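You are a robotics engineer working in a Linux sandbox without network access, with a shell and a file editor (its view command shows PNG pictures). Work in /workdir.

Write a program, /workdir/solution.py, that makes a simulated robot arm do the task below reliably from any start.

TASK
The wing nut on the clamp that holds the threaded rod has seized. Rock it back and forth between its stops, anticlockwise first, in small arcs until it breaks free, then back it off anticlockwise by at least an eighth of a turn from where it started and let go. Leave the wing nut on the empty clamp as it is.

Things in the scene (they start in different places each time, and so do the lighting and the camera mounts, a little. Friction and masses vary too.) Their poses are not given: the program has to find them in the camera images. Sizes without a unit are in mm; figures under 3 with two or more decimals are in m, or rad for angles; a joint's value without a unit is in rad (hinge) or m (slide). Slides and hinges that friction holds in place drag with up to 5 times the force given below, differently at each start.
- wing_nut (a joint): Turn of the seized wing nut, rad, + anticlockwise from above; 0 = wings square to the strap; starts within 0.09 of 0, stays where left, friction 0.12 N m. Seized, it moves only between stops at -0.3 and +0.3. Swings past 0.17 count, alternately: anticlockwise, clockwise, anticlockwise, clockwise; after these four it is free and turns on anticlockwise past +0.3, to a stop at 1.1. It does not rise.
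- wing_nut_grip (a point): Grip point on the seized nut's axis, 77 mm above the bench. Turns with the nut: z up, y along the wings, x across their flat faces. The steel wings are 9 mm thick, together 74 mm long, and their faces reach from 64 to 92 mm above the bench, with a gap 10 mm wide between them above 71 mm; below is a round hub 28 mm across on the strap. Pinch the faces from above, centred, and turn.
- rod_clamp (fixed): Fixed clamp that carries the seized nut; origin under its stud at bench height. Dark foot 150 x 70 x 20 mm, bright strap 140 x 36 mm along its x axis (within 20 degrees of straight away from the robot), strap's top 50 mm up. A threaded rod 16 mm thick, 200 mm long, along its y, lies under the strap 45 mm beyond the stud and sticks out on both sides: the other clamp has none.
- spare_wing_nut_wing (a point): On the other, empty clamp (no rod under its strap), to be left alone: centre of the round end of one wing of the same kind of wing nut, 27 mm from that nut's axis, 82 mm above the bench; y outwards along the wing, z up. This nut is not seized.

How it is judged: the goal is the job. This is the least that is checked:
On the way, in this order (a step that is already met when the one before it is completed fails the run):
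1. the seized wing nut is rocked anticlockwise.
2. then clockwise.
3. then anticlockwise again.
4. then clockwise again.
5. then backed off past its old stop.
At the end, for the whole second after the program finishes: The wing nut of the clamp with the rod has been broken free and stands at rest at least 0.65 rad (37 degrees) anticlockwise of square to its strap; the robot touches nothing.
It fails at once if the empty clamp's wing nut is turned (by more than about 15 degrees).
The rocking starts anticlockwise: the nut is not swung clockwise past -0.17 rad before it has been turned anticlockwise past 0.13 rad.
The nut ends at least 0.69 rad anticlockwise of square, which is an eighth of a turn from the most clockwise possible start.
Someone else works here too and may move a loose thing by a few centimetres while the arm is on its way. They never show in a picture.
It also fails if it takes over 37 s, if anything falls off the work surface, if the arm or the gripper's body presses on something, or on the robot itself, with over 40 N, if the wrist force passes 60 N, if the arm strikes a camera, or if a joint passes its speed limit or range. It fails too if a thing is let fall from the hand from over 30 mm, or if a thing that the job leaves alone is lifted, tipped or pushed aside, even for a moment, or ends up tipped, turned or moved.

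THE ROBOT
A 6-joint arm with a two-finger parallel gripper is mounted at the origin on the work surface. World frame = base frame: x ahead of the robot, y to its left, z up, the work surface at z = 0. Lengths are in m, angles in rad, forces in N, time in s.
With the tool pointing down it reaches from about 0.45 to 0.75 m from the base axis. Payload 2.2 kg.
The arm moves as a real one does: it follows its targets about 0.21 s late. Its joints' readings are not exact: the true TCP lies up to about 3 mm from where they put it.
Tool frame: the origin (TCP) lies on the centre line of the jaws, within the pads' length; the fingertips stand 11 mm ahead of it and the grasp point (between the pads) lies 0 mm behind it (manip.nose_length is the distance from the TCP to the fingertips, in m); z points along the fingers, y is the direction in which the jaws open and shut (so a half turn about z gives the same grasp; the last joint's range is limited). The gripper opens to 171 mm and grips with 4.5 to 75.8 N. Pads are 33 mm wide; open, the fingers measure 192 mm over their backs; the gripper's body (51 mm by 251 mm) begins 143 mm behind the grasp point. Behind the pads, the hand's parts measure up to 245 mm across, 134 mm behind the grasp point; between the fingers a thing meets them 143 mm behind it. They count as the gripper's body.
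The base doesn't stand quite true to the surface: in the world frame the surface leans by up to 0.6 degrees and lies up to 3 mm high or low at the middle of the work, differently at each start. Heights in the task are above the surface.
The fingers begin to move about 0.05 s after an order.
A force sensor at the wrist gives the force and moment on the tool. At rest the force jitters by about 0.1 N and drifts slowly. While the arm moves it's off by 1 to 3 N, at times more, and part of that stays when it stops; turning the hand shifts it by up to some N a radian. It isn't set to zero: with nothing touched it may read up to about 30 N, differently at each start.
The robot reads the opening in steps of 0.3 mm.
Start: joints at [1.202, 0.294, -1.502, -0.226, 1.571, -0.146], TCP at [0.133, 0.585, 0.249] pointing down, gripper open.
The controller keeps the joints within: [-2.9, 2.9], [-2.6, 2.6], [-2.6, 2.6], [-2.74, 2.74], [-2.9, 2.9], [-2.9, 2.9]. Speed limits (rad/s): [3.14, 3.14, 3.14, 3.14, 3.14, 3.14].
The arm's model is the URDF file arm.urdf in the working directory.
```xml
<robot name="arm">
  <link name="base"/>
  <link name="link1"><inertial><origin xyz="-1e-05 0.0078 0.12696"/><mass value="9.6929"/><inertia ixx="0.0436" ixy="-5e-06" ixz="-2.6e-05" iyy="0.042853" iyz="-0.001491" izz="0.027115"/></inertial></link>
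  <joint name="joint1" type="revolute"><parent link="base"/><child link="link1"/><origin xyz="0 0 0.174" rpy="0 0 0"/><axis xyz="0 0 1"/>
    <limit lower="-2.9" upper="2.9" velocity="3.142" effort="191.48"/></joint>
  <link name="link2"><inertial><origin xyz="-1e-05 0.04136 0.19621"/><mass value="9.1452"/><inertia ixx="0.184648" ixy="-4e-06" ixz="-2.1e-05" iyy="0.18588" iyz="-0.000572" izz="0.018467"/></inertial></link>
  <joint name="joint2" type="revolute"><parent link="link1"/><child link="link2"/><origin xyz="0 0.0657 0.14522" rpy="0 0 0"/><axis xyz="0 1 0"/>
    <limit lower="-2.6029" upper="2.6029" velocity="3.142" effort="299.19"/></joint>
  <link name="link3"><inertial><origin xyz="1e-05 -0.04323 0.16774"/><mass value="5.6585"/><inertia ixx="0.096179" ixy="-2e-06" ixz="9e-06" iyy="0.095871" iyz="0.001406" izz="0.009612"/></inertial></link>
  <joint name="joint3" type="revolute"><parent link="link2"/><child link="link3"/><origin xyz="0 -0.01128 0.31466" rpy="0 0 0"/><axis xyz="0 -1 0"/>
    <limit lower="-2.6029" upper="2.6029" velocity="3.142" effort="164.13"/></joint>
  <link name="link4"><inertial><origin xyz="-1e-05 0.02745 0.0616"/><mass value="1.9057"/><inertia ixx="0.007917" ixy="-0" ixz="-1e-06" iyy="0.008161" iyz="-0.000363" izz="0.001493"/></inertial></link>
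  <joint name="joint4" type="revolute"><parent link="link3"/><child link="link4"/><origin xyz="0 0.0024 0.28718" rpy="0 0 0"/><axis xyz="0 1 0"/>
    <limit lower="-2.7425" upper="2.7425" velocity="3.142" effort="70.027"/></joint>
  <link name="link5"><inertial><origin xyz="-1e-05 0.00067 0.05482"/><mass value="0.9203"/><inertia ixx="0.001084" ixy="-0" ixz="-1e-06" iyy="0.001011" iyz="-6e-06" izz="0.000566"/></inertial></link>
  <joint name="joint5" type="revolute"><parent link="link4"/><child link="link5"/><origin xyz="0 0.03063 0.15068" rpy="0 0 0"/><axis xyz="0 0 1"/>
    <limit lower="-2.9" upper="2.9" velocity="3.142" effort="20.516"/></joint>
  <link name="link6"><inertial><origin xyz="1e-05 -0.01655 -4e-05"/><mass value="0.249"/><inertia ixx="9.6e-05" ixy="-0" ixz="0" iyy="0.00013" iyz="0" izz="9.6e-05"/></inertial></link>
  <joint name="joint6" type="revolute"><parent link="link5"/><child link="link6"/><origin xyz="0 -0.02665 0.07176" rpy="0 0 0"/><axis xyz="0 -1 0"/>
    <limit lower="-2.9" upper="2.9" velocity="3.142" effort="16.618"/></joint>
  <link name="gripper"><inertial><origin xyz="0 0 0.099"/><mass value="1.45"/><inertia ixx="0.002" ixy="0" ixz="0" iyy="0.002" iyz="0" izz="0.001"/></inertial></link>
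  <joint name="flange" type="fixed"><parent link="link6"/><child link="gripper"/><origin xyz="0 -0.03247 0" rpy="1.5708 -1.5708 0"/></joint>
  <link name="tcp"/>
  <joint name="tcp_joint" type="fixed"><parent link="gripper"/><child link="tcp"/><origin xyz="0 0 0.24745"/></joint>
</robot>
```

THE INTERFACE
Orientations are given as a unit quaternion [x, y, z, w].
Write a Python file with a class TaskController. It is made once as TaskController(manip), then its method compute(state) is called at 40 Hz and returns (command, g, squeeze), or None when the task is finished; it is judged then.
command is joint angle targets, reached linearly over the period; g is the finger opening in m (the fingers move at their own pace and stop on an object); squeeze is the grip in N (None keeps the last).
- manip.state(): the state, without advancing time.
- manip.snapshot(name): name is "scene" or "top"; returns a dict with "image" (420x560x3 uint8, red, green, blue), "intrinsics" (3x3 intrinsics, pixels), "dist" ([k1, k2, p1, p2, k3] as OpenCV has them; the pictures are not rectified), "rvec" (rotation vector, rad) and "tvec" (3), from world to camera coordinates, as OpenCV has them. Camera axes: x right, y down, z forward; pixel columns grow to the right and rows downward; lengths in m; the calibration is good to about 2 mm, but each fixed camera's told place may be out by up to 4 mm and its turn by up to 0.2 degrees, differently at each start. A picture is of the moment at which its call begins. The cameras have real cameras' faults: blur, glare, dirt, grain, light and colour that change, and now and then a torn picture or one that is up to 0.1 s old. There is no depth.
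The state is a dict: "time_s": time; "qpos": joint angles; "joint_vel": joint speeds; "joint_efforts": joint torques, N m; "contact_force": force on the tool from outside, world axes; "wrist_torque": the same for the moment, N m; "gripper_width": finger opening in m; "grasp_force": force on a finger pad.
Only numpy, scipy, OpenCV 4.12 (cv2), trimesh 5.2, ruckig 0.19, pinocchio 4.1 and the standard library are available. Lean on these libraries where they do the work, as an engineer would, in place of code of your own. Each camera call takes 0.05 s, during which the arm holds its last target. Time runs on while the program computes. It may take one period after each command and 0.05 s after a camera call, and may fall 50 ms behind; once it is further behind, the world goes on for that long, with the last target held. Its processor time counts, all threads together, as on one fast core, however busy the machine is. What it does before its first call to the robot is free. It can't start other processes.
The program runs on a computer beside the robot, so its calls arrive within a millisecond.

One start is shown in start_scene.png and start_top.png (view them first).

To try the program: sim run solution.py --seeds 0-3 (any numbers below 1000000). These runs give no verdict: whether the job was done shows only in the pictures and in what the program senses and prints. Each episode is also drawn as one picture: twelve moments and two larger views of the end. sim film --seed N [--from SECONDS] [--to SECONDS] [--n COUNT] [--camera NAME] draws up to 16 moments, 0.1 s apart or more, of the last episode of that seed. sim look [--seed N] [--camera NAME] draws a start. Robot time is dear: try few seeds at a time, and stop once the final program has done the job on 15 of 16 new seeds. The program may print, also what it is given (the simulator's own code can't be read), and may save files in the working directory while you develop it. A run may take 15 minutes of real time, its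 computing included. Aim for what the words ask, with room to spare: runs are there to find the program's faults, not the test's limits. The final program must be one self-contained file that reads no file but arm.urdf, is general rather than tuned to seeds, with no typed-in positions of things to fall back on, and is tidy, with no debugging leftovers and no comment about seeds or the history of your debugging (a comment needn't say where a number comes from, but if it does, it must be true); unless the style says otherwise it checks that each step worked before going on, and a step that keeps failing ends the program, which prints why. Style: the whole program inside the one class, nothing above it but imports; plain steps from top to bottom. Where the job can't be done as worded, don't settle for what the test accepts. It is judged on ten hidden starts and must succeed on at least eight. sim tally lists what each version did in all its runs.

View /workdir/start_scene.png

View /workdir/start_top.png

```bash
cd /workdir; ls -la; cat arm.urdf | head -50; sim --help; nproc
```

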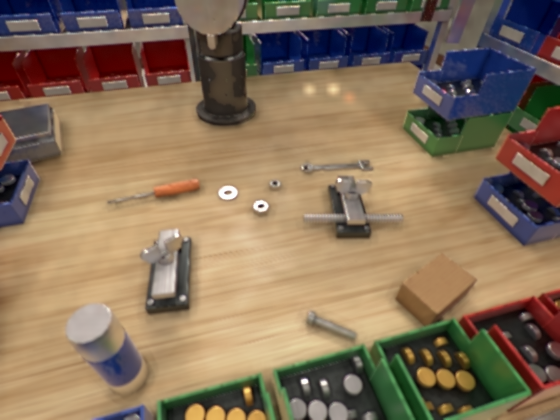

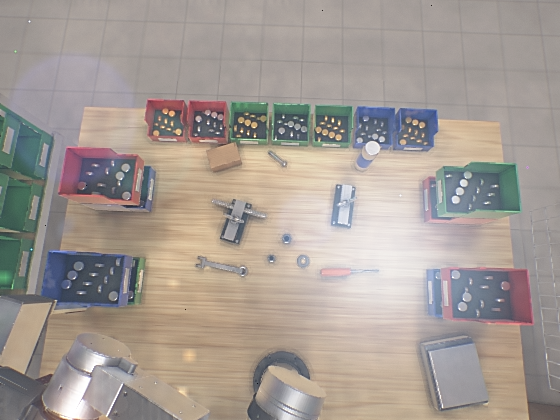

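```text
total 592
drwxr-xr-x  3 agent agent   4096 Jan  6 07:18 .
drwxr-xr-x 23 root  root    4096 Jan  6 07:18 ..
-rw-r--r--  1 agent agent   3069 Jan  1  1970 arm.urdf
drwxr-xr-x  2 agent agent   4096 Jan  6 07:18 pics
-rw-r--r--  1 agent agent 275872 Jan  1  1970 start_scene.png
-rw-r--r--  1 agent agent 310042 Jan  1  1970 start_top.png
<robot name="arm">
  <link name="base"/>
  <link name="link1"><inertial><origin xyz="-1e-05 0.0078 0.12696"/><mass value="9.6929"/><inertia ixx="0.0436" ixy="-5e-06" ixz="-2.6e-05" iyy="0.042853" iyz="-0.001491" izz="0.027115"/></inertial></link>
  <joint name="joint1" type="revolute"><parent link="base"/><child link="link1"/><origin xyz="0 0 0.174" rpy="0 0 0"/><axis xyz="0 0 1"/>
    <limit lower="-2.9" upper="2.9" velocity="3.142" effort="191.48"/></joint>
  <link name="link2"><inertial><origin xyz="-1e-05 0.04136 0.19621"/><mass value="9.1452"/><inertia ixx="0.184648" ixy="-4e-06" ixz="-2.1e-05" iyy="0.18588" iyz="-0.000572" izz="0.018467"/></inertial></link>
  <joint name="joint2" type="revolute"><parent link="link1"/><child link="link2"/><origin xyz="0 0.0657 0.14522" rpy="0 0 0"/><axis xyz="0 1 0"/>
    <limit lower="-2.6029" upper="2.6029" velocity="3.142" effort="299.19"/></joint>
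  <link name="link3"><inertial><origin xyz="1e-05 -0.04323 0.16774"/><mass value="5.6585"/><inertia ixx="0.096179" ixy="-2e-06" ixz="9e-06" iyy="0.095871" iyz="0.001406" izz="0.009612"/></inertial></link>
  <joint name="joint3" type="revolute"><parent link="link2"/><child link="link3"/><origin xyz="0 -0.01128 0.31466" rpy="0 0 0"/><axis xyz="0 -1 0"/>
    <limit lower="-2.6029" upper="2.6029" velocity="3.142" effort="164.13"/></joint>
  <link name="link4"><inertial><origin xyz="-1e-05 0.02745 0.0616"/><mass value="1.9057"/><inertia ixx="0.007917" ixy="-0" ixz="-1e-06" iyy="0.008161" iyz="-0.000363" izz="0.001493"/></inertial></link>
  <joint name="joint4" type="revolute"><parent link="link3"/><child link="link4"/><origin xyz="0 0.0024 0.28718" rpy="0 0 0"/><axis xyz="0 1 0"/>
    <limit lower="-2.7425" upper="2.7425" velocity="3.142" effort="70.027"/></joint>
  <link name="link5"><inertial><origin xyz="-1e-05 0.00067 0.05482"/><mass value="0.9203"/><inertia ixx="0.001084" ixy="-0" ixz="-1e-06" iyy="0.001011" iyz="-6e-06" izz="0.000566"/></inertial></link>
  <joint name="joint5" type="revolute"><parent link="link4"/><child link="link5"/><origin xyz="0 0.03063 0.15068" rpy="0 0 0"/><axis xyz="0 0 1"/>
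    <limit lower="-2.9" upper="2.9" velocity="3.142" effort="20.516"/></joint>
  <link name="link6"><inertial><origin xyz="1e-05 -0.01655 -4e-05"/><mass value="0.249"/><inertia ixx="9.6e-05" ixy="-0" ixz="0" iyy="0.00013" iyz="0" izz="9.6e-05"/></inertial></link>
  <joint name="joint6" type="revolute"><parent link="link5"/><child link="link6"/><origin xyz="0 -0.02665 0.07176" rpy="0 0 0"/><axis xyz="0 -1 0"/>
    <limit lower="-2.9" upper="2.9" velocity="3.142" effort="16.618"/></joint>
  <link name="gripper"><inertial><origin xyz="0 0 0.099"/><mass value="1.45"/><inertia ixx="0.002" ixy="0" ixz="0" iyy="0.002" iyz="0" izz="0.001"/></inertial></link>
  <joint name="flange" type="fixed"><parent link="link6"/><child link="gripper"/><origin xyz="0 -0.03247 0" rpy="1.5708 -1.5708 0"/></joint>
  <link name="tcp"/>
  <joint name="tcp_joint" type="fixed"><parent link="gripper"/><child link="tcp"/><origin xyz="0 0 0.24745"/></joint>
</robot>usage: sim [-h] {run,look,film,tally} ...

positional arguments:
  {run,look,film,tally}

options:
  -h, --help            show this help message and exit
4
```

```bash
cd /workdir; for c in run look film tally; do sim $c --help; done; ls pics; python3 -c "import matplotlib; print(matplotlib.__version__)"; python3 -c "
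import cv2
for n,b in (('scene',(120,140,420,330)),('top',(180,150,400,300))):
    im=cv2.imread(f'start_{n}.png')[b[1]:b[3],b[0]:b[2]]
    cv2.imwrite(f'/tmp/z_{n}.png',cv2.resize(im,None,fx=4.5,fy=4.5,interpolation=cv2.INTER_CUBIC))
"
```

View /tmp/z_scene.png

View /tmp/z_top.png

```text
usage: sim run [-h] [--seeds SEEDS] [--film] program

positional arguments:
  program

options:
  -h, --help     show this help message and exit
  --seeds SEEDS
  --film
usage: sim look [-h] [--seed SEED] [--camera CAMERA]

options:
  -h, --help       show this help message and exit
  --seed SEED
  --camera CAMERA
usage: sim film [-h] [--seed SEED] [--from START] [--to STOP] [--n N]
                [--camera CAMERA]

options:
  -h, --help       show this help message and exit
  --seed SEED
  --from START
  --to STOP
  --n N
  --camera CAMERA
usage: sim tally [-h] [program]

positional arguments:
  program

options:
  -h, --help  show this help message and exit
Traceback (most recent call last):
  File "<string>", line 1, in <module>
    import matplotlib; print(matplotlib.__version__)
    ^^^^^^^^^^^^^^^^^
ModuleNotFoundError: No module named 'matplotlib'
```

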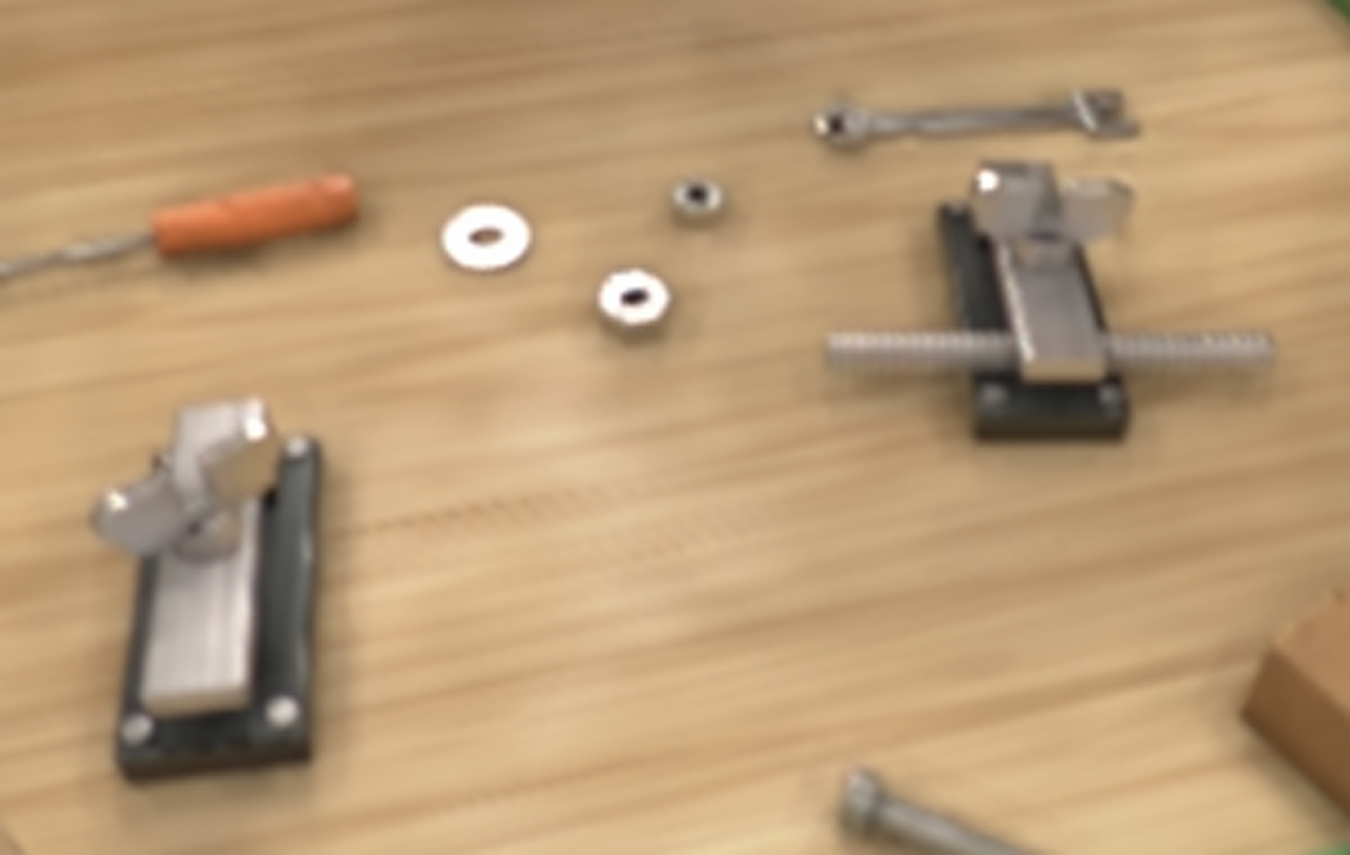

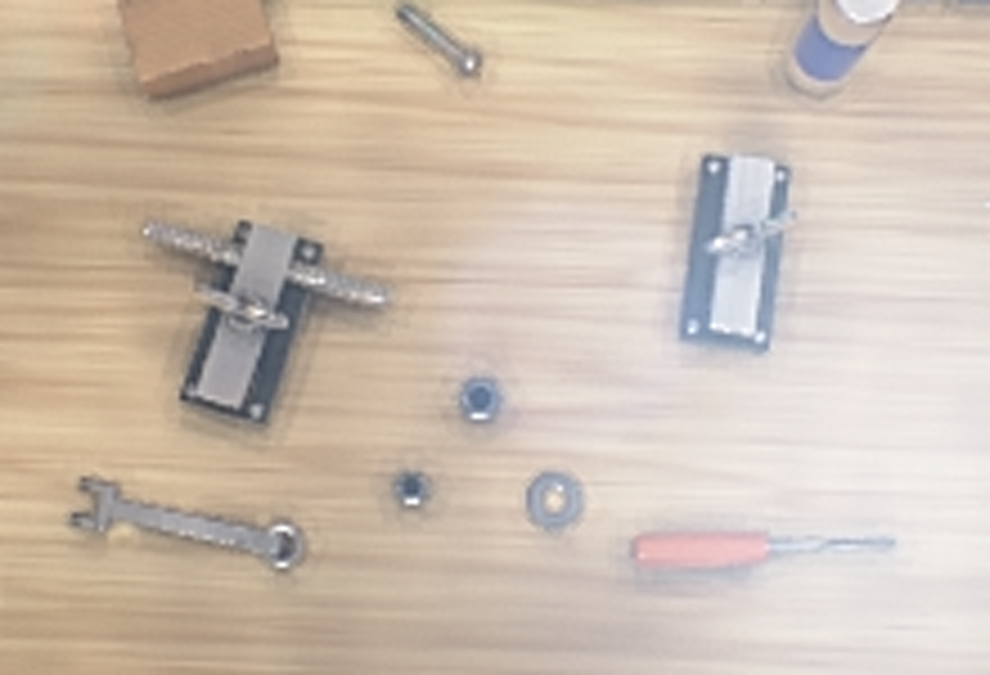

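```bash
cd /workdir; mkdir -p dev data; cat > dev/grab.py <<'E'
import pickle, time, numpy as np
class TaskController:
    def __init__(self, manip):
        self.m=manip
    def compute(self, state):
        print(state, [a for a in dir(self.m) if not a.startswith('_')], self.m.nose_length)
        d={n:[self.m.snapshot(n) for _ in range(3)] for n in ('scene','top')}
        pickle.dump(d,open(f'data/s_{time.time_ns()}.pkl','wb'))
        for n in d: print(n,{k:np.round(v,4).tolist() for k,v in d[n][0].items() if k!='image'})
        return None
E
sim run dev/grab.py --seeds 0-11 | cut -c1-700 | head -60; ls data pics; sim tally
```

```text
seed 0: ran (1.6 s)
  peaks (forces smoothed over 0.04 s; joint_speed as a share of its limit): {'wrist_N': 0.09, 'joint_speed': 0.0}
  printed:
    {'time_s': 0.0, 'qpos': array([ 1.2016575 ,  0.30218694, -1.50239417, -0.22041634,  1.57093328,
           -0.14630832]), 'joint_vel': array([-2.25992659e-03, -5.07439896e-05,  6.09558856e-05, -9.57068212e-04,
           -2.47419125e-03,  1.02308105e-04]), 'joint_efforts': array([-1.89774252e-02, -4.37515225e+01,  3.02909437e+01, -6.28429711e+00,
           -5.78683432e-02,  1.34272744e-02]), 'contact_force': array([  6.40538186,  12.51377424, -20.97349709]), 'wrist_torque': array([ 0.34078837, -0.3994215 , -0.13358574]), 'grasp_force': 0.0, 'gripper_width': 0.17131200000000002} ['Unreachable', 'nose_length', 'snapshot', 'state'] 0.011
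    scene {'intrinsics': [[341.3462, 0.0, 278.5112], [0.0, 340.9262, 211.2325], [0.0, 0.0, 1.0]], 'dist': [-0.0535, 0.0622, 0.0, 0.0009, -0.0204], 'rvec': [1.9539, 1.49, -0.5943], 'tvec': [-0.1629, -0.3279, 1.0761]}
    top {'intrinsics': [[343.7175, 0.0, 281.565], [0.0, 343.1925, 212.7812], [0.0, 0.0, 1.0]], 'dist': [-0.0536, 0.0599, 0.0004, 0.0013, -0.0205], 'rvec': [2.0775, -2.1283, 0.2266], 'tvec': [0.015, 0.5632, 1.0972]}
seed 1: ran (1.6 s)
  peaks (forces smoothed over 0.04 s; joint_speed as a share of its limit): {'wrist_N': 0.09, 'joint_speed': 0.0}
  printed:
    {'time_s': 0.0, 'qpos': array([ 1.20178116,  0.29433895, -1.50240718, -0.2203239 ,  1.57097616,
           -0.14629814]), 'joint_vel': array([-2.97934729e-03,  3.18769159e-05, -3.31428656e-04, -6.26257925e-04,
           -9.87649900e-04,  1.06391442e-03]), 'joint_efforts': array([-2.77356654e-01, -4.60671274e+01,  3.04263030e+01, -6.37912280e+00,
           -4.01856514e-02,  3.12438357e-02]), 'contact_force': array([  1.91948987, -11.78527352,  -5.40440184]), 'wrist_torque': array([-0.13387437,  0.03795846, -0.12123861]), 'grasp_force': 0.0, 'gripper_width': 0.17131200000000002} ['Unreachable', 'nose_length', 'snapshot', 'state'] 0.011
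    scene {'intrinsics': [[341.3462, 0.0, 278.5112], [0.0, 340.9262, 211.2325], [0.0, 0.0, 1.0]], 'dist': [-0.0535, 0.0622, 0.0, 0.0009, -0.0204], 'rvec': [1.9507, 1.3925, -0.6071], 'tvec': [-0.2039, -0.2973, 1.0651]}
    top {'intrinsics': [[343.7175, 0.0, 281.565], [0.0, 343.1925, 212.7812], [0.0, 0.0, 1.0]], 'dist': [-0.0536, 0.0599, 0.0004, 0.0013, -0.0205], 'rvec': [2.0615, -2.1459, 0.2281], 'tvec': [0.037, 0.5616, 1.12]}
seed 2: ran (1.6 s)
  peaks (forces smoothed over 0.04 s; joint_speed as a share of its limit): {'wrist_N': 0.09, 'joint_speed': 0.0}
  printed:
    {'time_s': 0.0, 'qpos': array([ 1.20167944,  0.30220496, -1.50239652, -0.22032423,  1.57091771,
           -0.14629541]), 'joint_vel': array([-0.00296406, -0.00028841,  0.00136852, -0.00010719, -0.00124153,
           -0.00051103]), 'joint_efforts': array([ 1.33143383e-01, -4.39044522e+01,  3.02729394e+01, -6.28080720e+00,
           -5.04339215e-02, -2.41226644e-02]), 'contact_force': array([ -0.47710226,  -4.60970491, -17.96044029]), 'wrist_torque': array([ 0.1211874 ,  0.25883941, -0.06875092]), 'grasp_force': 0.0, 'gripper_width': 0.17131200000000002} ['Unreachable', 'nose_length', 'snapshot', 'state'] 0.011
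    scene {'intrinsics': [[341.3462, 0.0, 278.5112], [0.0, 340.9262, 211.2325], [0.0, 0.0, 1.0]], 'dist': [-0.0535, 0.0622, 0.0, 0.0009, -0.0204], 'rvec': [1.9425, 1.5064, -0.6306], 'tvec': [-0.1376, -0.341, 1.0853]}
    top {'intrinsics': [[343.7175, 0.0, 281.565], [0.0, 343.1925, 212.7812], [0.0, 0.0, 1.0]], 'dist': [-0.0536, 0.0599, 0.0004, 0.0013, -0.0205], 'rvec': [1.9979, -2.2084, 0.2451], 'tvec': [0.0594, 0.5623, 1.1184]}
seed 3: ran (1.6 s)
  peaks (forces smoothed over 0.04 s; joint_speed as a share of its limit): {'wrist_N': 0.08, 'joint_speed': 0.0}
  printed:
    {'time_s': 0.0, 'qpos': array([ 1.20156066,  0.30219754, -1.50239931, -0.22042102,  1.57085045,
           -0.14630001]), 'joint_vel': array([-0.00313971,  0.00073101,  0.00113732,  0.00038377, -0.0021975 ,
           -0.00052252]), 'joint_efforts': array([ 4.89723982e-01, -4.39152943e+01,  3.02675315e+01, -6.24394696e+00,
           -6.23807639e-03, -4.77254425e-03]), 'contact_force': array([ 5.86264704, -0.10744287,  0.38368095]), 'wrist_torque': array([-0.00341932, -0.07613469, -0.03966414]), 'grasp_force': 0.0, 'gripper_width': 0.17131200000000002} ['Unreachable', 'nose_length', 'snapshot', 'state'] 0.011
    scene {'intrinsics': [[341.3462, 0.0, 278.5112], [0.0, 340.9262, 211.2325], [0.0, 0.0, 1.0]], 'dist': [-0.0535, 0.0622, 0.0, 0.0009, -0.0204], 'rvec': [1.9588, 1.4826, -0.604], 'tvec': [-0.1559, -0.3418, 1.0804]}
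    top {'intrinsics': [[343.7175, 0.0, 281.565], [0.0, 343.1925, 212.7812], [0.0, 0.0, 1.0]], 'dist': [-0.0536, 0.0599, 0.0004, 0.0013, -0.0205], 'rvec': [2.1325, -2.086, 0.2019], 'tvec': [0.0172, 0.5447, 1.1265]}
seed 4: ran (1.6 s)
  peaks (forces smoothed over 0.04 s; joint_speed as a share of its limit): {'wrist_N': 0.11, 'joint_speed': 0.0}
  printed:
    {'time_s': 0.0, 'qpos': array([ 1.20174854,  0.29433919, -1.50240553, -0.22031771,  1.57097237,
           -0.14630035]), 'joint_vel': array([-2.87766939e-03, -1.40486216e-05,  9.92799675e-05, -8.65975768e-04,
           -2.43800919e-03,  5.59940731e-04]), 'joint_efforts': array([-1.78937509e-01, -4.61133489e+01,  3.04022535e+01, -6.37211302e+00,
           -8.85437705e-02, -1.83597424e-02]), 'contact_force': array([-14.49569333,  -1.13609555,  -4.42858454]), 'wrist_torque': array([ 0.01422285,  0.45863944, -0.15428358]), 'grasp_force': 0.0, 'gripper_width': 0.17131200000000002} ['Unreachable', 'nose_length', 'snapshot', 'state'] 0.011
    scene {'intrinsics': [[341.3462, 0.0, 278.5112], [0.0, 340.9262, 211.2325], [0.0, 0.0, 1.0]], 'dist': [-0.0535, 0.0622, 0.0, 0.0009, -0.0204], 'rvec': [1.9238, 1.4531, -0.6492], 'tvec': [-0.1759, -0.2854, 1.0949]}
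    top {'intrinsics': [[343.7175, 0.0, 281.565], [0.0, 343.1925, 212.7812], [0.0, 0.0, 1.0]], 'dist': [-0.0536, 0.0599, 0.0004, 0.0013, -0.0205], 'rvec': [2.1906, -2.0093, 0.2308], 'tvec': [-0.0283, 0.565, 1.1252]}
seed 5: ran (1.6 s)
  peaks (forces smoothed over 0.04 s; joint_speed as a share of its limit): {'wrist_N': 0.1, 'joint_speed': 0.0}
  printed:
    {'time_s': 0.0, 'qpos': array([ 1.20163986,  0.29433573, -1.50240591, -0.22035341,  1.57095021,
           -0.14630471]), 'joint_vel': array([-2.70260722e-03,  6.92731601e-04,  4.32596708e-04, -7.39063949e-04,
           -1.48978156e-03, -5.81100082e-05]), 'joint_efforts': array([-9.35456400e-03, -4.66430712e+01,  3.02814128e+01, -6.32660956e+00,
           -9.08796959e-02,  1.56187065e-02]), 'contact_force': array([  2.94785196, -14.74937001,  -2.85347508]), 'wrist_torque': array([-0.8657916 , -0.29044058,  0.60053221]), 'grasp_force': 0.0, 'gripper_width': 0.17131200000000002} ['Unreachable', 'nose_length', 'snapshot', 'state'] 0.011
    scene {'intrinsics': [[341.3462, 0.0, 278.5112], [0.0, 340.9262, 211.2325], [0.0, 0.0, 1.0]], 'dist': [-0.0535, 0.0622, 0.0, 0.0009, -0.0204], 'rvec': [1.9418, 1.4671, -0.5837], 'tvec': [-0.172, -0.3279, 1.0726]}
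    top {'intrinsics': [[343.7175, 0.0, 281.565], [0.0, 343.1925, 212.7812], [0.0, 0.0, 1.0]], 'dist': [-0.0536, 0.0599, 0.0004, 0.0013, -0.0205], 'rvec': [1.9955, -2.2135, 0.2276], 'tvec': [0.0622, 0.5515, 1.1114]}
seed 6: ran (1.6 s)
  peaks (forces smoothed over 0.04 s; joint_speed as a share of its limit): {'wrist_N': 0.09, 'joint_speed': 0.0}
  printed:
    {'time_s': 0.0, 'qpos': array([ 1.20170964,  0.29433455, -1.50240675, -0.22032907,  1.57098575,
           -0.1462958 ]), 'joint_vel': array([-0.0033146 ,  0.0007065 ,  0.000497  , -0.00116711, -0.00250208,
            0.00021264]), 'joint_efforts': array([-3.49213823e-01, -4.62285499e+01,  3.03875329e+01, -6.33287980e+00,
data:
s_1799219935455003057.pkl
s_1799219935845209926.pkl
s_1799219936338851528.pkl
s_1799219936779437482.pkl
s_1799219941669154430.pkl
s_1799219942250570114.pkl
s_1799219943030719342.pkl
s_1799219943460120278.pkl
s_1799219948426042941.pkl
s_1799219949226486840.pkl
s_1799219949955388134.pkl
s_1799219950070153601.pkl

pics:
version 1, dev/grab.py: 12 runs, on seeds 0-11; peak wrist force 0 N, highest fall 0 mm, largest shift of a thing to be left alone 0 mm
The program as it stands hasn't run.
```

```bash
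cd /workdir; cat > dev/mont.py <<'E'
import pickle,glob,cv2,numpy as np
fs=sorted(glob.glob('data/s_*.pkl'))
def ortho(s,z,res=0.002):
    xs=np.arange(0.85,0.3,-res); ys=np.arange(0.45,-0.45,-res)
    X,Y=np.meshgrid(xs,ys,indexing='ij')
    P=np.stack([X,Y,np.full_like(X,z)],-1).reshape(-1,3)
    uv=cv2.projectPoints(P,np.array(s['rvec']),np.array(s['tvec']),np.array(s['intrinsics']),np.array(s['dist']))[0].reshape(*X.shape,2).astype('f4')
    return cv2.remap(s['image'],uv,None,cv2.INTER_CUBIC)[...,::-1]
for n in ('scene','top'):
    ims=[ortho(pickle.load(open(f,'rb'))[n][0],0.02) for f in fs]
    cv2.imwrite(f'/tmp/m_{n}.png',np.vstack([np.hstack(ims[i:i+3]) for i in range(0,12,3)]))
    s=pickle.load(open(fs[0],'rb'))[n][0]
    R=cv2.Rodrigues(np.array(s['rvec']))[0]; print(n,-R.T@s['tvec'])
E
python3 dev/mont.py
```

View /tmp/m_scene.png

View /tmp/m_top.png

```text
scene [ 0.99729848 -0.13068947  0.50269037]
top [0.3055162  0.0157869  1.21556959]
```

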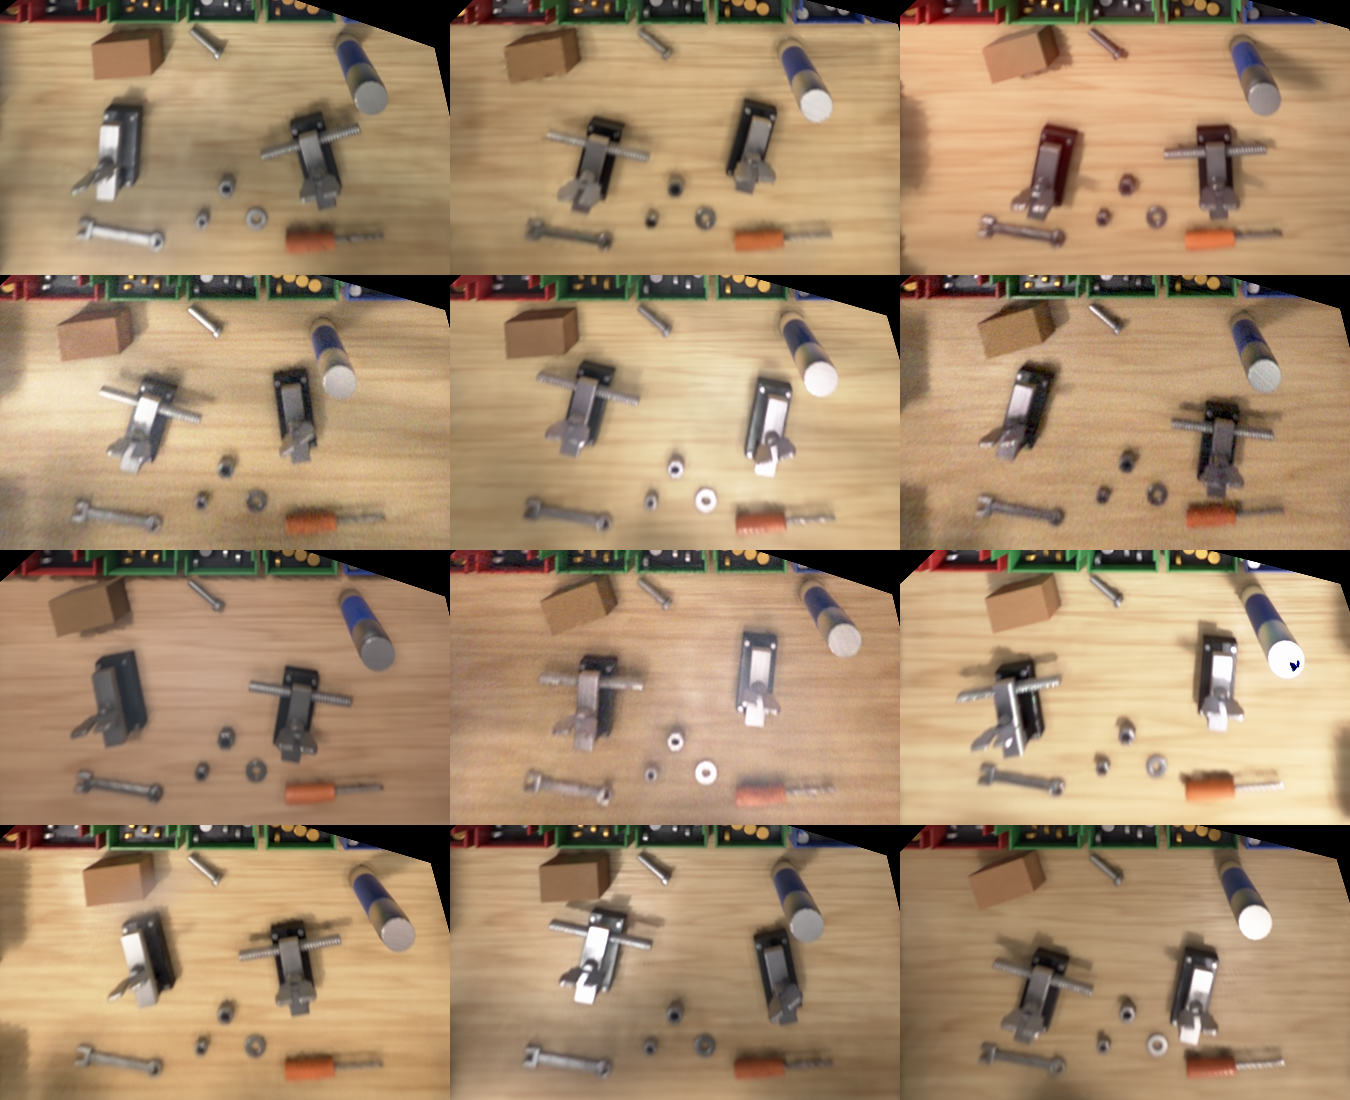

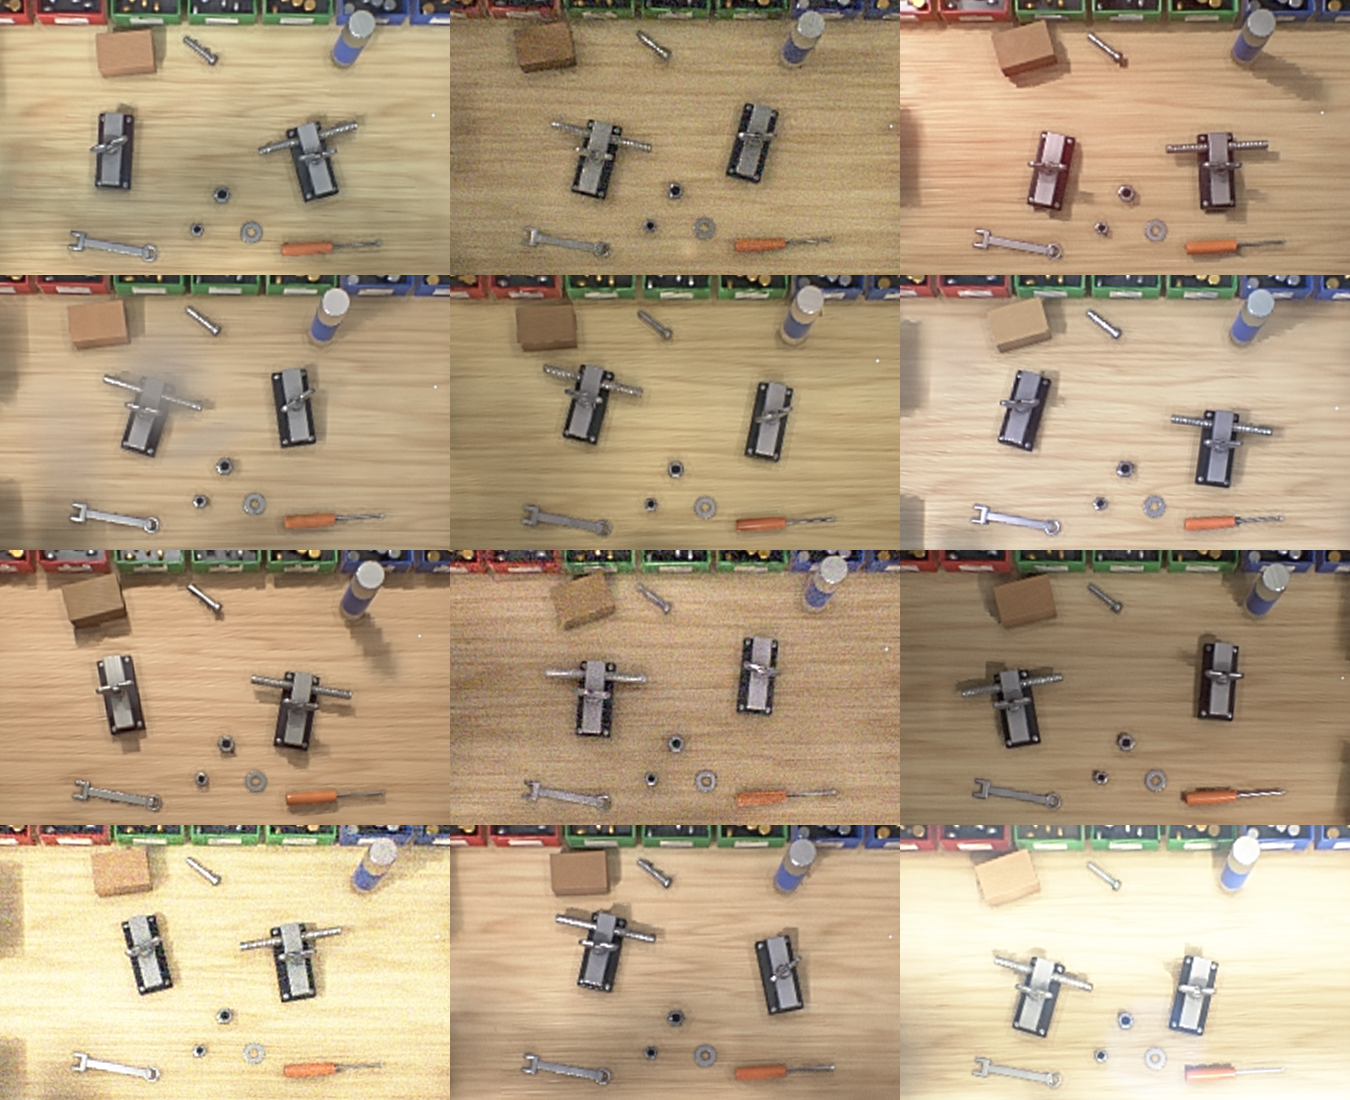

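```bash
cd /workdir; cat > dev/vis.py <<'E'
import cv2, numpy as np
from scipy.optimize import least_squares
from scipy.spatial.transform import Rotation
class V:
    G=dict(foot_dx=0.0,strap_dx=0.0,strap_lo=0.038,rod_z=0.029,bolt_x=0.064,bolt_y=0.025)
    @staticmethod
    def project(view,points):
        uv=cv2.projectPoints(np.ascontiguousarray(points,float).reshape(-1,3),view['rvec'],view['tvec'],view['intrinsics'],view['dist'])[0]
        return uv.reshape(*np.shape(points)[:-1],2)
    @staticmethod
    def rot(a):
        return Rotation.from_rotvec([0,0,a]).as_matrix()
    def candidates(self,view,count=3):
        cell=0.004
        grid=np.stack(np.meshgrid(np.arange(0.3,0.9,cell),np.arange(-0.6,0.6,cell),[0.02],indexing='ij'),-1)[:,:,0]
        grey=cv2.cvtColor(view['image'],cv2.COLOR_RGB2GRAY)
        plan=cv2.remap(grey,self.project(view,grid).astype('f4'),None,cv2.INTER_LINEAR,borderMode=cv2.BORDER_REPLICATE)
        u,v=np.meshgrid(np.arange(-24,25)*cell,np.arange(-15,16)*cell,indexing='ij')
        yaws=np.radians(np.arange(-24,25,4)); sc=[]
        for yaw in yaws:
            x,y=abs(u*np.cos(yaw)+v*np.sin(yaw)),abs(v*np.cos(yaw)-u*np.sin(yaw))
            t=np.where((x<0.07)&(y<0.018),0.6,np.where((x<0.075)&(y<0.035),0,1)).astype('f4')
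            sc.append(cv2.matchTemplate(plan,cv2.GaussianBlur(t,(0,0),1),cv2.TM_CCOEFF_NORMED))
        sc=np.array(sc); out=[]
        for _ in range(count):
            k,i,j=np.unravel_index(sc.argmax(),sc.shape)
            out.append((np.array([*grid[i+24,j+15,:2],yaws[k]]),sc[k,i,j]))
            sc[:,max(i-25,0):i+26,max(j-20,0):j+21]=-1
        return out
    def faces(self,nut,rod,G):
        def box(x,dx,dy,z0,z1):
            r=np.array([[x+a*dx,b*dy] for a,b in ((-1,-1),(1,-1),(1,1),(-1,1))])
            return [np.r_[np.c_[r,[z0]*4],np.c_[r,[z1]*4]],np.c_[r,[z1]*4]]
        c,s=np.cos(np.arange(12)*np.pi/6),np.sin(np.arange(12)*np.pi/6)
        o=np.ones(12)
        parts=[[p] for p in box(G['foot_dx'],.075,.035,0,.02)]
        parts.append([np.c_[a*G['bolt_x']+.005*c,b*G['bolt_y']+.005*s,.023*o] for a in(-1,1) for b in (-1,1)])
        parts.append([np.vstack([np.c_[.045+.008*c,y*o,G['rod_z']+.008*s] for y in(-.1,.1)])] if rod else [])
        parts+=[[p] for p in box(G['strap_dx'],.07,.018,G['strap_lo'],.05)]
        parts.append([np.vstack([np.c_[.014*c,.014*s,z*o] for z in(.05,.064)])])
        for side in(-1,1):
            yz=np.r_[np.c_[.027+.01*c,.082+.01*s],[[.005,.064],[.016,.064],[.005,.08]]]
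            parts.append([np.vstack([np.c_[np.full(len(yz),x),side*yz[:,0],yz[:,1]] for x in(-.0045,.0045)])@self.rot(nut).T])
        return parts
    def render(self,view,roi,pose,rod,G,dz=0):
        (u0,v0),(w,h)=roi; S=4
        R=self.rot(pose[2]); o=np.array([pose[0],pose[1],dz])
        parts=self.faces(pose[3],rod,G)
        lab=np.zeros((h*S,w*S),np.uint8)
        for k,p in enumerate(parts):
            for pts in p:
                uv=(self.project(view,pts@R.T+o)-(u0,v0)+.5)*S-.5
                cv2.fillConvexPoly(lab,cv2.convexHull(np.round(uv*16).astype('i4')),k+1,cv2.LINE_8,4)
        return np.stack([cv2.GaussianBlur(cv2.resize(cv2.compare(lab,k,cv2.CMP_EQ),(w,h),interpolation=cv2.INTER_AREA).astype('f4')/255,(0,0),.8).ravel() for k in range(len(parts)+1)],1)
    def window(self,view,pose):
        b=np.array([[x,y,z] for x in(-.095,.095) for y in(-.115,.115) for z in(0,.07)])@self.rot(pose[2]).T+[*pose[:2],0]
        uv=self.project(view,b)
        lo=np.maximum(uv.min(0),0).astype(int); hi=np.minimum(uv.max(0),(559,419)).astype(int)
        return lo,hi-lo
    def resid(self,view,roi,pose,rod,G,dz=0,full=False):
        (u0,v0),(w,h)=roi
        im=view['image'][v0:v0+h,u0:u0+w].reshape(-1,3).astype('f4')
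        A=self.render(view,roi,pose,rod,G,dz)
        a,b=[g.ravel() for g in np.meshgrid(np.linspace(-1,1,w),np.linspace(-1,1,h))]
        A=np.c_[A,a,b,a*b,a*a,b*b].astype('f4')
        c=np.linalg.solve(A.T@A+1e-2*np.eye(A.shape[1]),A.T@im)
        m=A@c
        if full: return im.reshape(h,w,3),m.reshape(h,w,3)
        return ((im-m)/im.std(0)).ravel()
    def gn(self,f,x,steps,iters=8):
        x=np.array(x,float)
        for _ in range(iters):
            r=f(x)
            J=np.stack([(f(x+d)-f(x-d))/2 for d in np.diag(steps)],1)
            wt=1/(1+(r/1.0)**2)
            dx=-np.linalg.solve((J.T*wt)@J+1e-3*np.eye(len(x)),(J.T*wt)@r)
            x+=np.clip(dx*1.3,-4,4)*steps
            if abs(dx).max()<.1:break
        return x,np.mean(f(x)**2)
def load(f):
    import pickle
    d=pickle.load(open(f,'rb')); out={}
    for n in d:
        v={k:np.array(x,float) for k,x in d[n][0].items() if k!='image'}
        v['image']=np.median([s['image'] for s in d[n]],0).astype('u1'); out[n]=v
    return out
if __name__=='__main__':
    import glob,time
    v=V(); rows=[]; GG=[]
    for f in sorted(glob.glob('data/s_*.pkl')):
        d=load(f); c=v.candidates(d['top']); print([round(float(s),2) for p,s in c]); row=[]
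        res=[]
        for p,s in c[:2]:
            roi=v.window(d['top'],p)
            e=[np.mean(v.resid(d['top'],roi,[*p,0],r,v.G)**2) for r in(0,1)]
            res.append(e[1]/e[0])
        print('  rod',np.round(res,2)); p=c[int(np.argmin(res))][0]
        for n in('top','scene'):
            roi=v.window(d[n],p); t=time.time()
            x,e=v.gn(lambda x:v.resid(d[n],roi,x,1,v.G),[*p,0],np.array([.001,.001,.015,.05]))
            print('  ',n,np.round(x,4),round(e,3),round(time.time()-t,2))
            keys=list(v.G)
            y,e=v.gn(lambda y:v.resid(d[n],roi,y[:4],1,dict(zip(keys,y[4:]))),[*x,*v.G.values()],np.array([.001,.001,.015,.05]+[.001]*6))
            GG.append(y[4:])
            row+=[cv2.resize(np.clip(a,0,255).astype('u1')[...,::-1],(330,300),interpolation=cv2.INTER_CUBIC) for a in v.resid(d[n],roi,x,1,v.G,full=True)]
        rows.append(np.hstack(row))
    print(keys,np.median(GG[::2],0),np.median(GG[1::2],0),np.std(GG[1::2],0))
    for i in range(3): cv2.imwrite(f'/tmp/fit{i}.png',np.vstack(rows[4*i:4*i+4]))
E
OMP_NUM_THREADS=1 python3 dev/vis.py
```

View /tmp/fit0.png

```text
Traceback (most recent call last):
  File "/workdir/dev/vis.py", line 91, in <module>
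    d=load(f); c=v.candidates(d['top']); print([round(float(s),2) for p,s in c]); row=[]
                 ~~~~~~~~~~~~^^^^^^^^^^
  File "/workdir/dev/vis.py", line 23, in candidates
    sc.append(cv2.matchTemplate(plan,cv2.GaussianBlur(t,(0,0),1),cv2.TM_CCOEFF_NORMED))
              ~~~~~~~~~~~~~~~~~^^^^^^^^^^^^^^^^^^^^^^^^^^^^^^^^^^^^^^^^^^^^^^^^^^^^^^^
cv2.error: OpenCV(4.12.0) /io/opencv/modules/imgproc/src/templmatch.cpp:1168: error: (-215:Assertion failed) (depth == CV_8U || depth == CV_32F) && type == _templ.type() && _img.dims() <= 2 in function 'matchTemplate'
```

```text
The path /tmp/fit0.png does not exist. Please provide a valid path.
```

```bash
cd /workdir; sed -i "s/cv2.COLOR_RGB2GRAY)$/cv2.COLOR_RGB2GRAY).astype('f4')/" dev/vis.py; OMP_NUM_THREADS=1 python3 dev/vis.py
```

View /tmp/fit0.png

```text
[0.76, 0.63, 0.51]
  rod [1.25 0.88]
   top [ 0.5286 -0.1738  0.2732 -0.0556] 0.262 0.18
   scene [ 0.5377 -0.1804  0.2686 -0.0099] 0.375 0.69
[0.83, 0.68, 0.51]
  rod [1.22 0.95]
   top [ 0.5313  0.1568 -0.2414  0.04  ] 0.24 0.1
   scene [ 0.526   0.1577 -0.2479  0.0529] 0.226 0.27
[0.68, 0.56, 0.47]
  rod [0.88 1.1 ]
   top [ 0.5022 -0.1832  0.043  -0.0241] 0.305 0.19
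   scene [ 0.5125 -0.1812  0.0565  0.1606] 0.24 0.51
[0.76, 0.66, 0.51]
  rod [1.19 0.92]
   top [ 0.5676  0.1549 -0.3029  0.0681] 0.384 0.24
   scene [ 0.5614  0.1543 -0.2806  0.1362] 0.301 0.4
[0.84, 0.74, 0.47]
  rod [1.3  0.89]
   top [ 0.5915  0.1738 -0.2585 -0.0228] 0.288 0.24
   scene [ 0.5912  0.1772 -0.2559  0.0714] 0.192 0.51
[0.8, 0.75, 0.51]
  rod [1.25 0.86]
   top [ 0.5031 -0.1839 -0.1315  0.0768] 0.221 0.15
   scene [ 0.5112 -0.1869 -0.1024 -0.019 ] 0.342 0.48
[0.73, 0.71, 0.44]
  rod [0.92 1.09]
   top [ 0.5267 -0.1422 -0.1563  0.1612] 0.286 0.2
   scene [ 0.5282 -0.1417 -0.1589  0.1314] 0.211 0.4
[0.65, 0.58, 0.53]
  rod [1.21 0.8 ]
   top [ 0.5523  0.1596 -0.0703 -0.0754] 0.275 0.09
   scene [ 0.5537  0.162  -0.089   0.0092] 0.252 0.43
[0.63, 0.62, 0.61]
  rod [0.9 1. ]
   top [ 0.5345  0.2178  0.1656 -0.0091] 0.3 0.26
   scene [ 0.5395  0.2185  0.1484 -0.0086] 0.343 0.84
[0.81, 0.73, 0.54]
  rod [1.22 0.87]
   top [ 0.576  -0.1358  0.1608 -0.0334] 0.227 0.22
   scene [ 0.5751 -0.136   0.1648  0.0233] 0.363 1.09
[0.71, 0.69, 0.56]
  rod [1.19 0.91]
   top [ 0.597   0.1464 -0.2152  0.0571] 0.338 0.18
   scene [ 0.5983  0.1507 -0.2121  0.1314] 0.307 0.81
[0.71, 0.66, 0.43]
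  rod [1.21 0.87]
   top [ 0.5075  0.1736 -0.28   -0.0074] 0.261 0.24
   scene [ 0.5145  0.1711 -0.299  -0.0898] 0.297 0.63
['foot_dx', 'strap_dx', 'strap_lo', 'rod_z', 'bolt_x', 'bolt_y'] [-0.0008589  -0.00058949  0.03944065  0.03322641  0.06491222  0.02542082] [-0.00138834 -0.00284081  0.04267593  0.03120316  0.0606921   0.02629673] [0.00404423 0.00438298 0.01124998 0.00441619 0.00228803 0.00085305]
```

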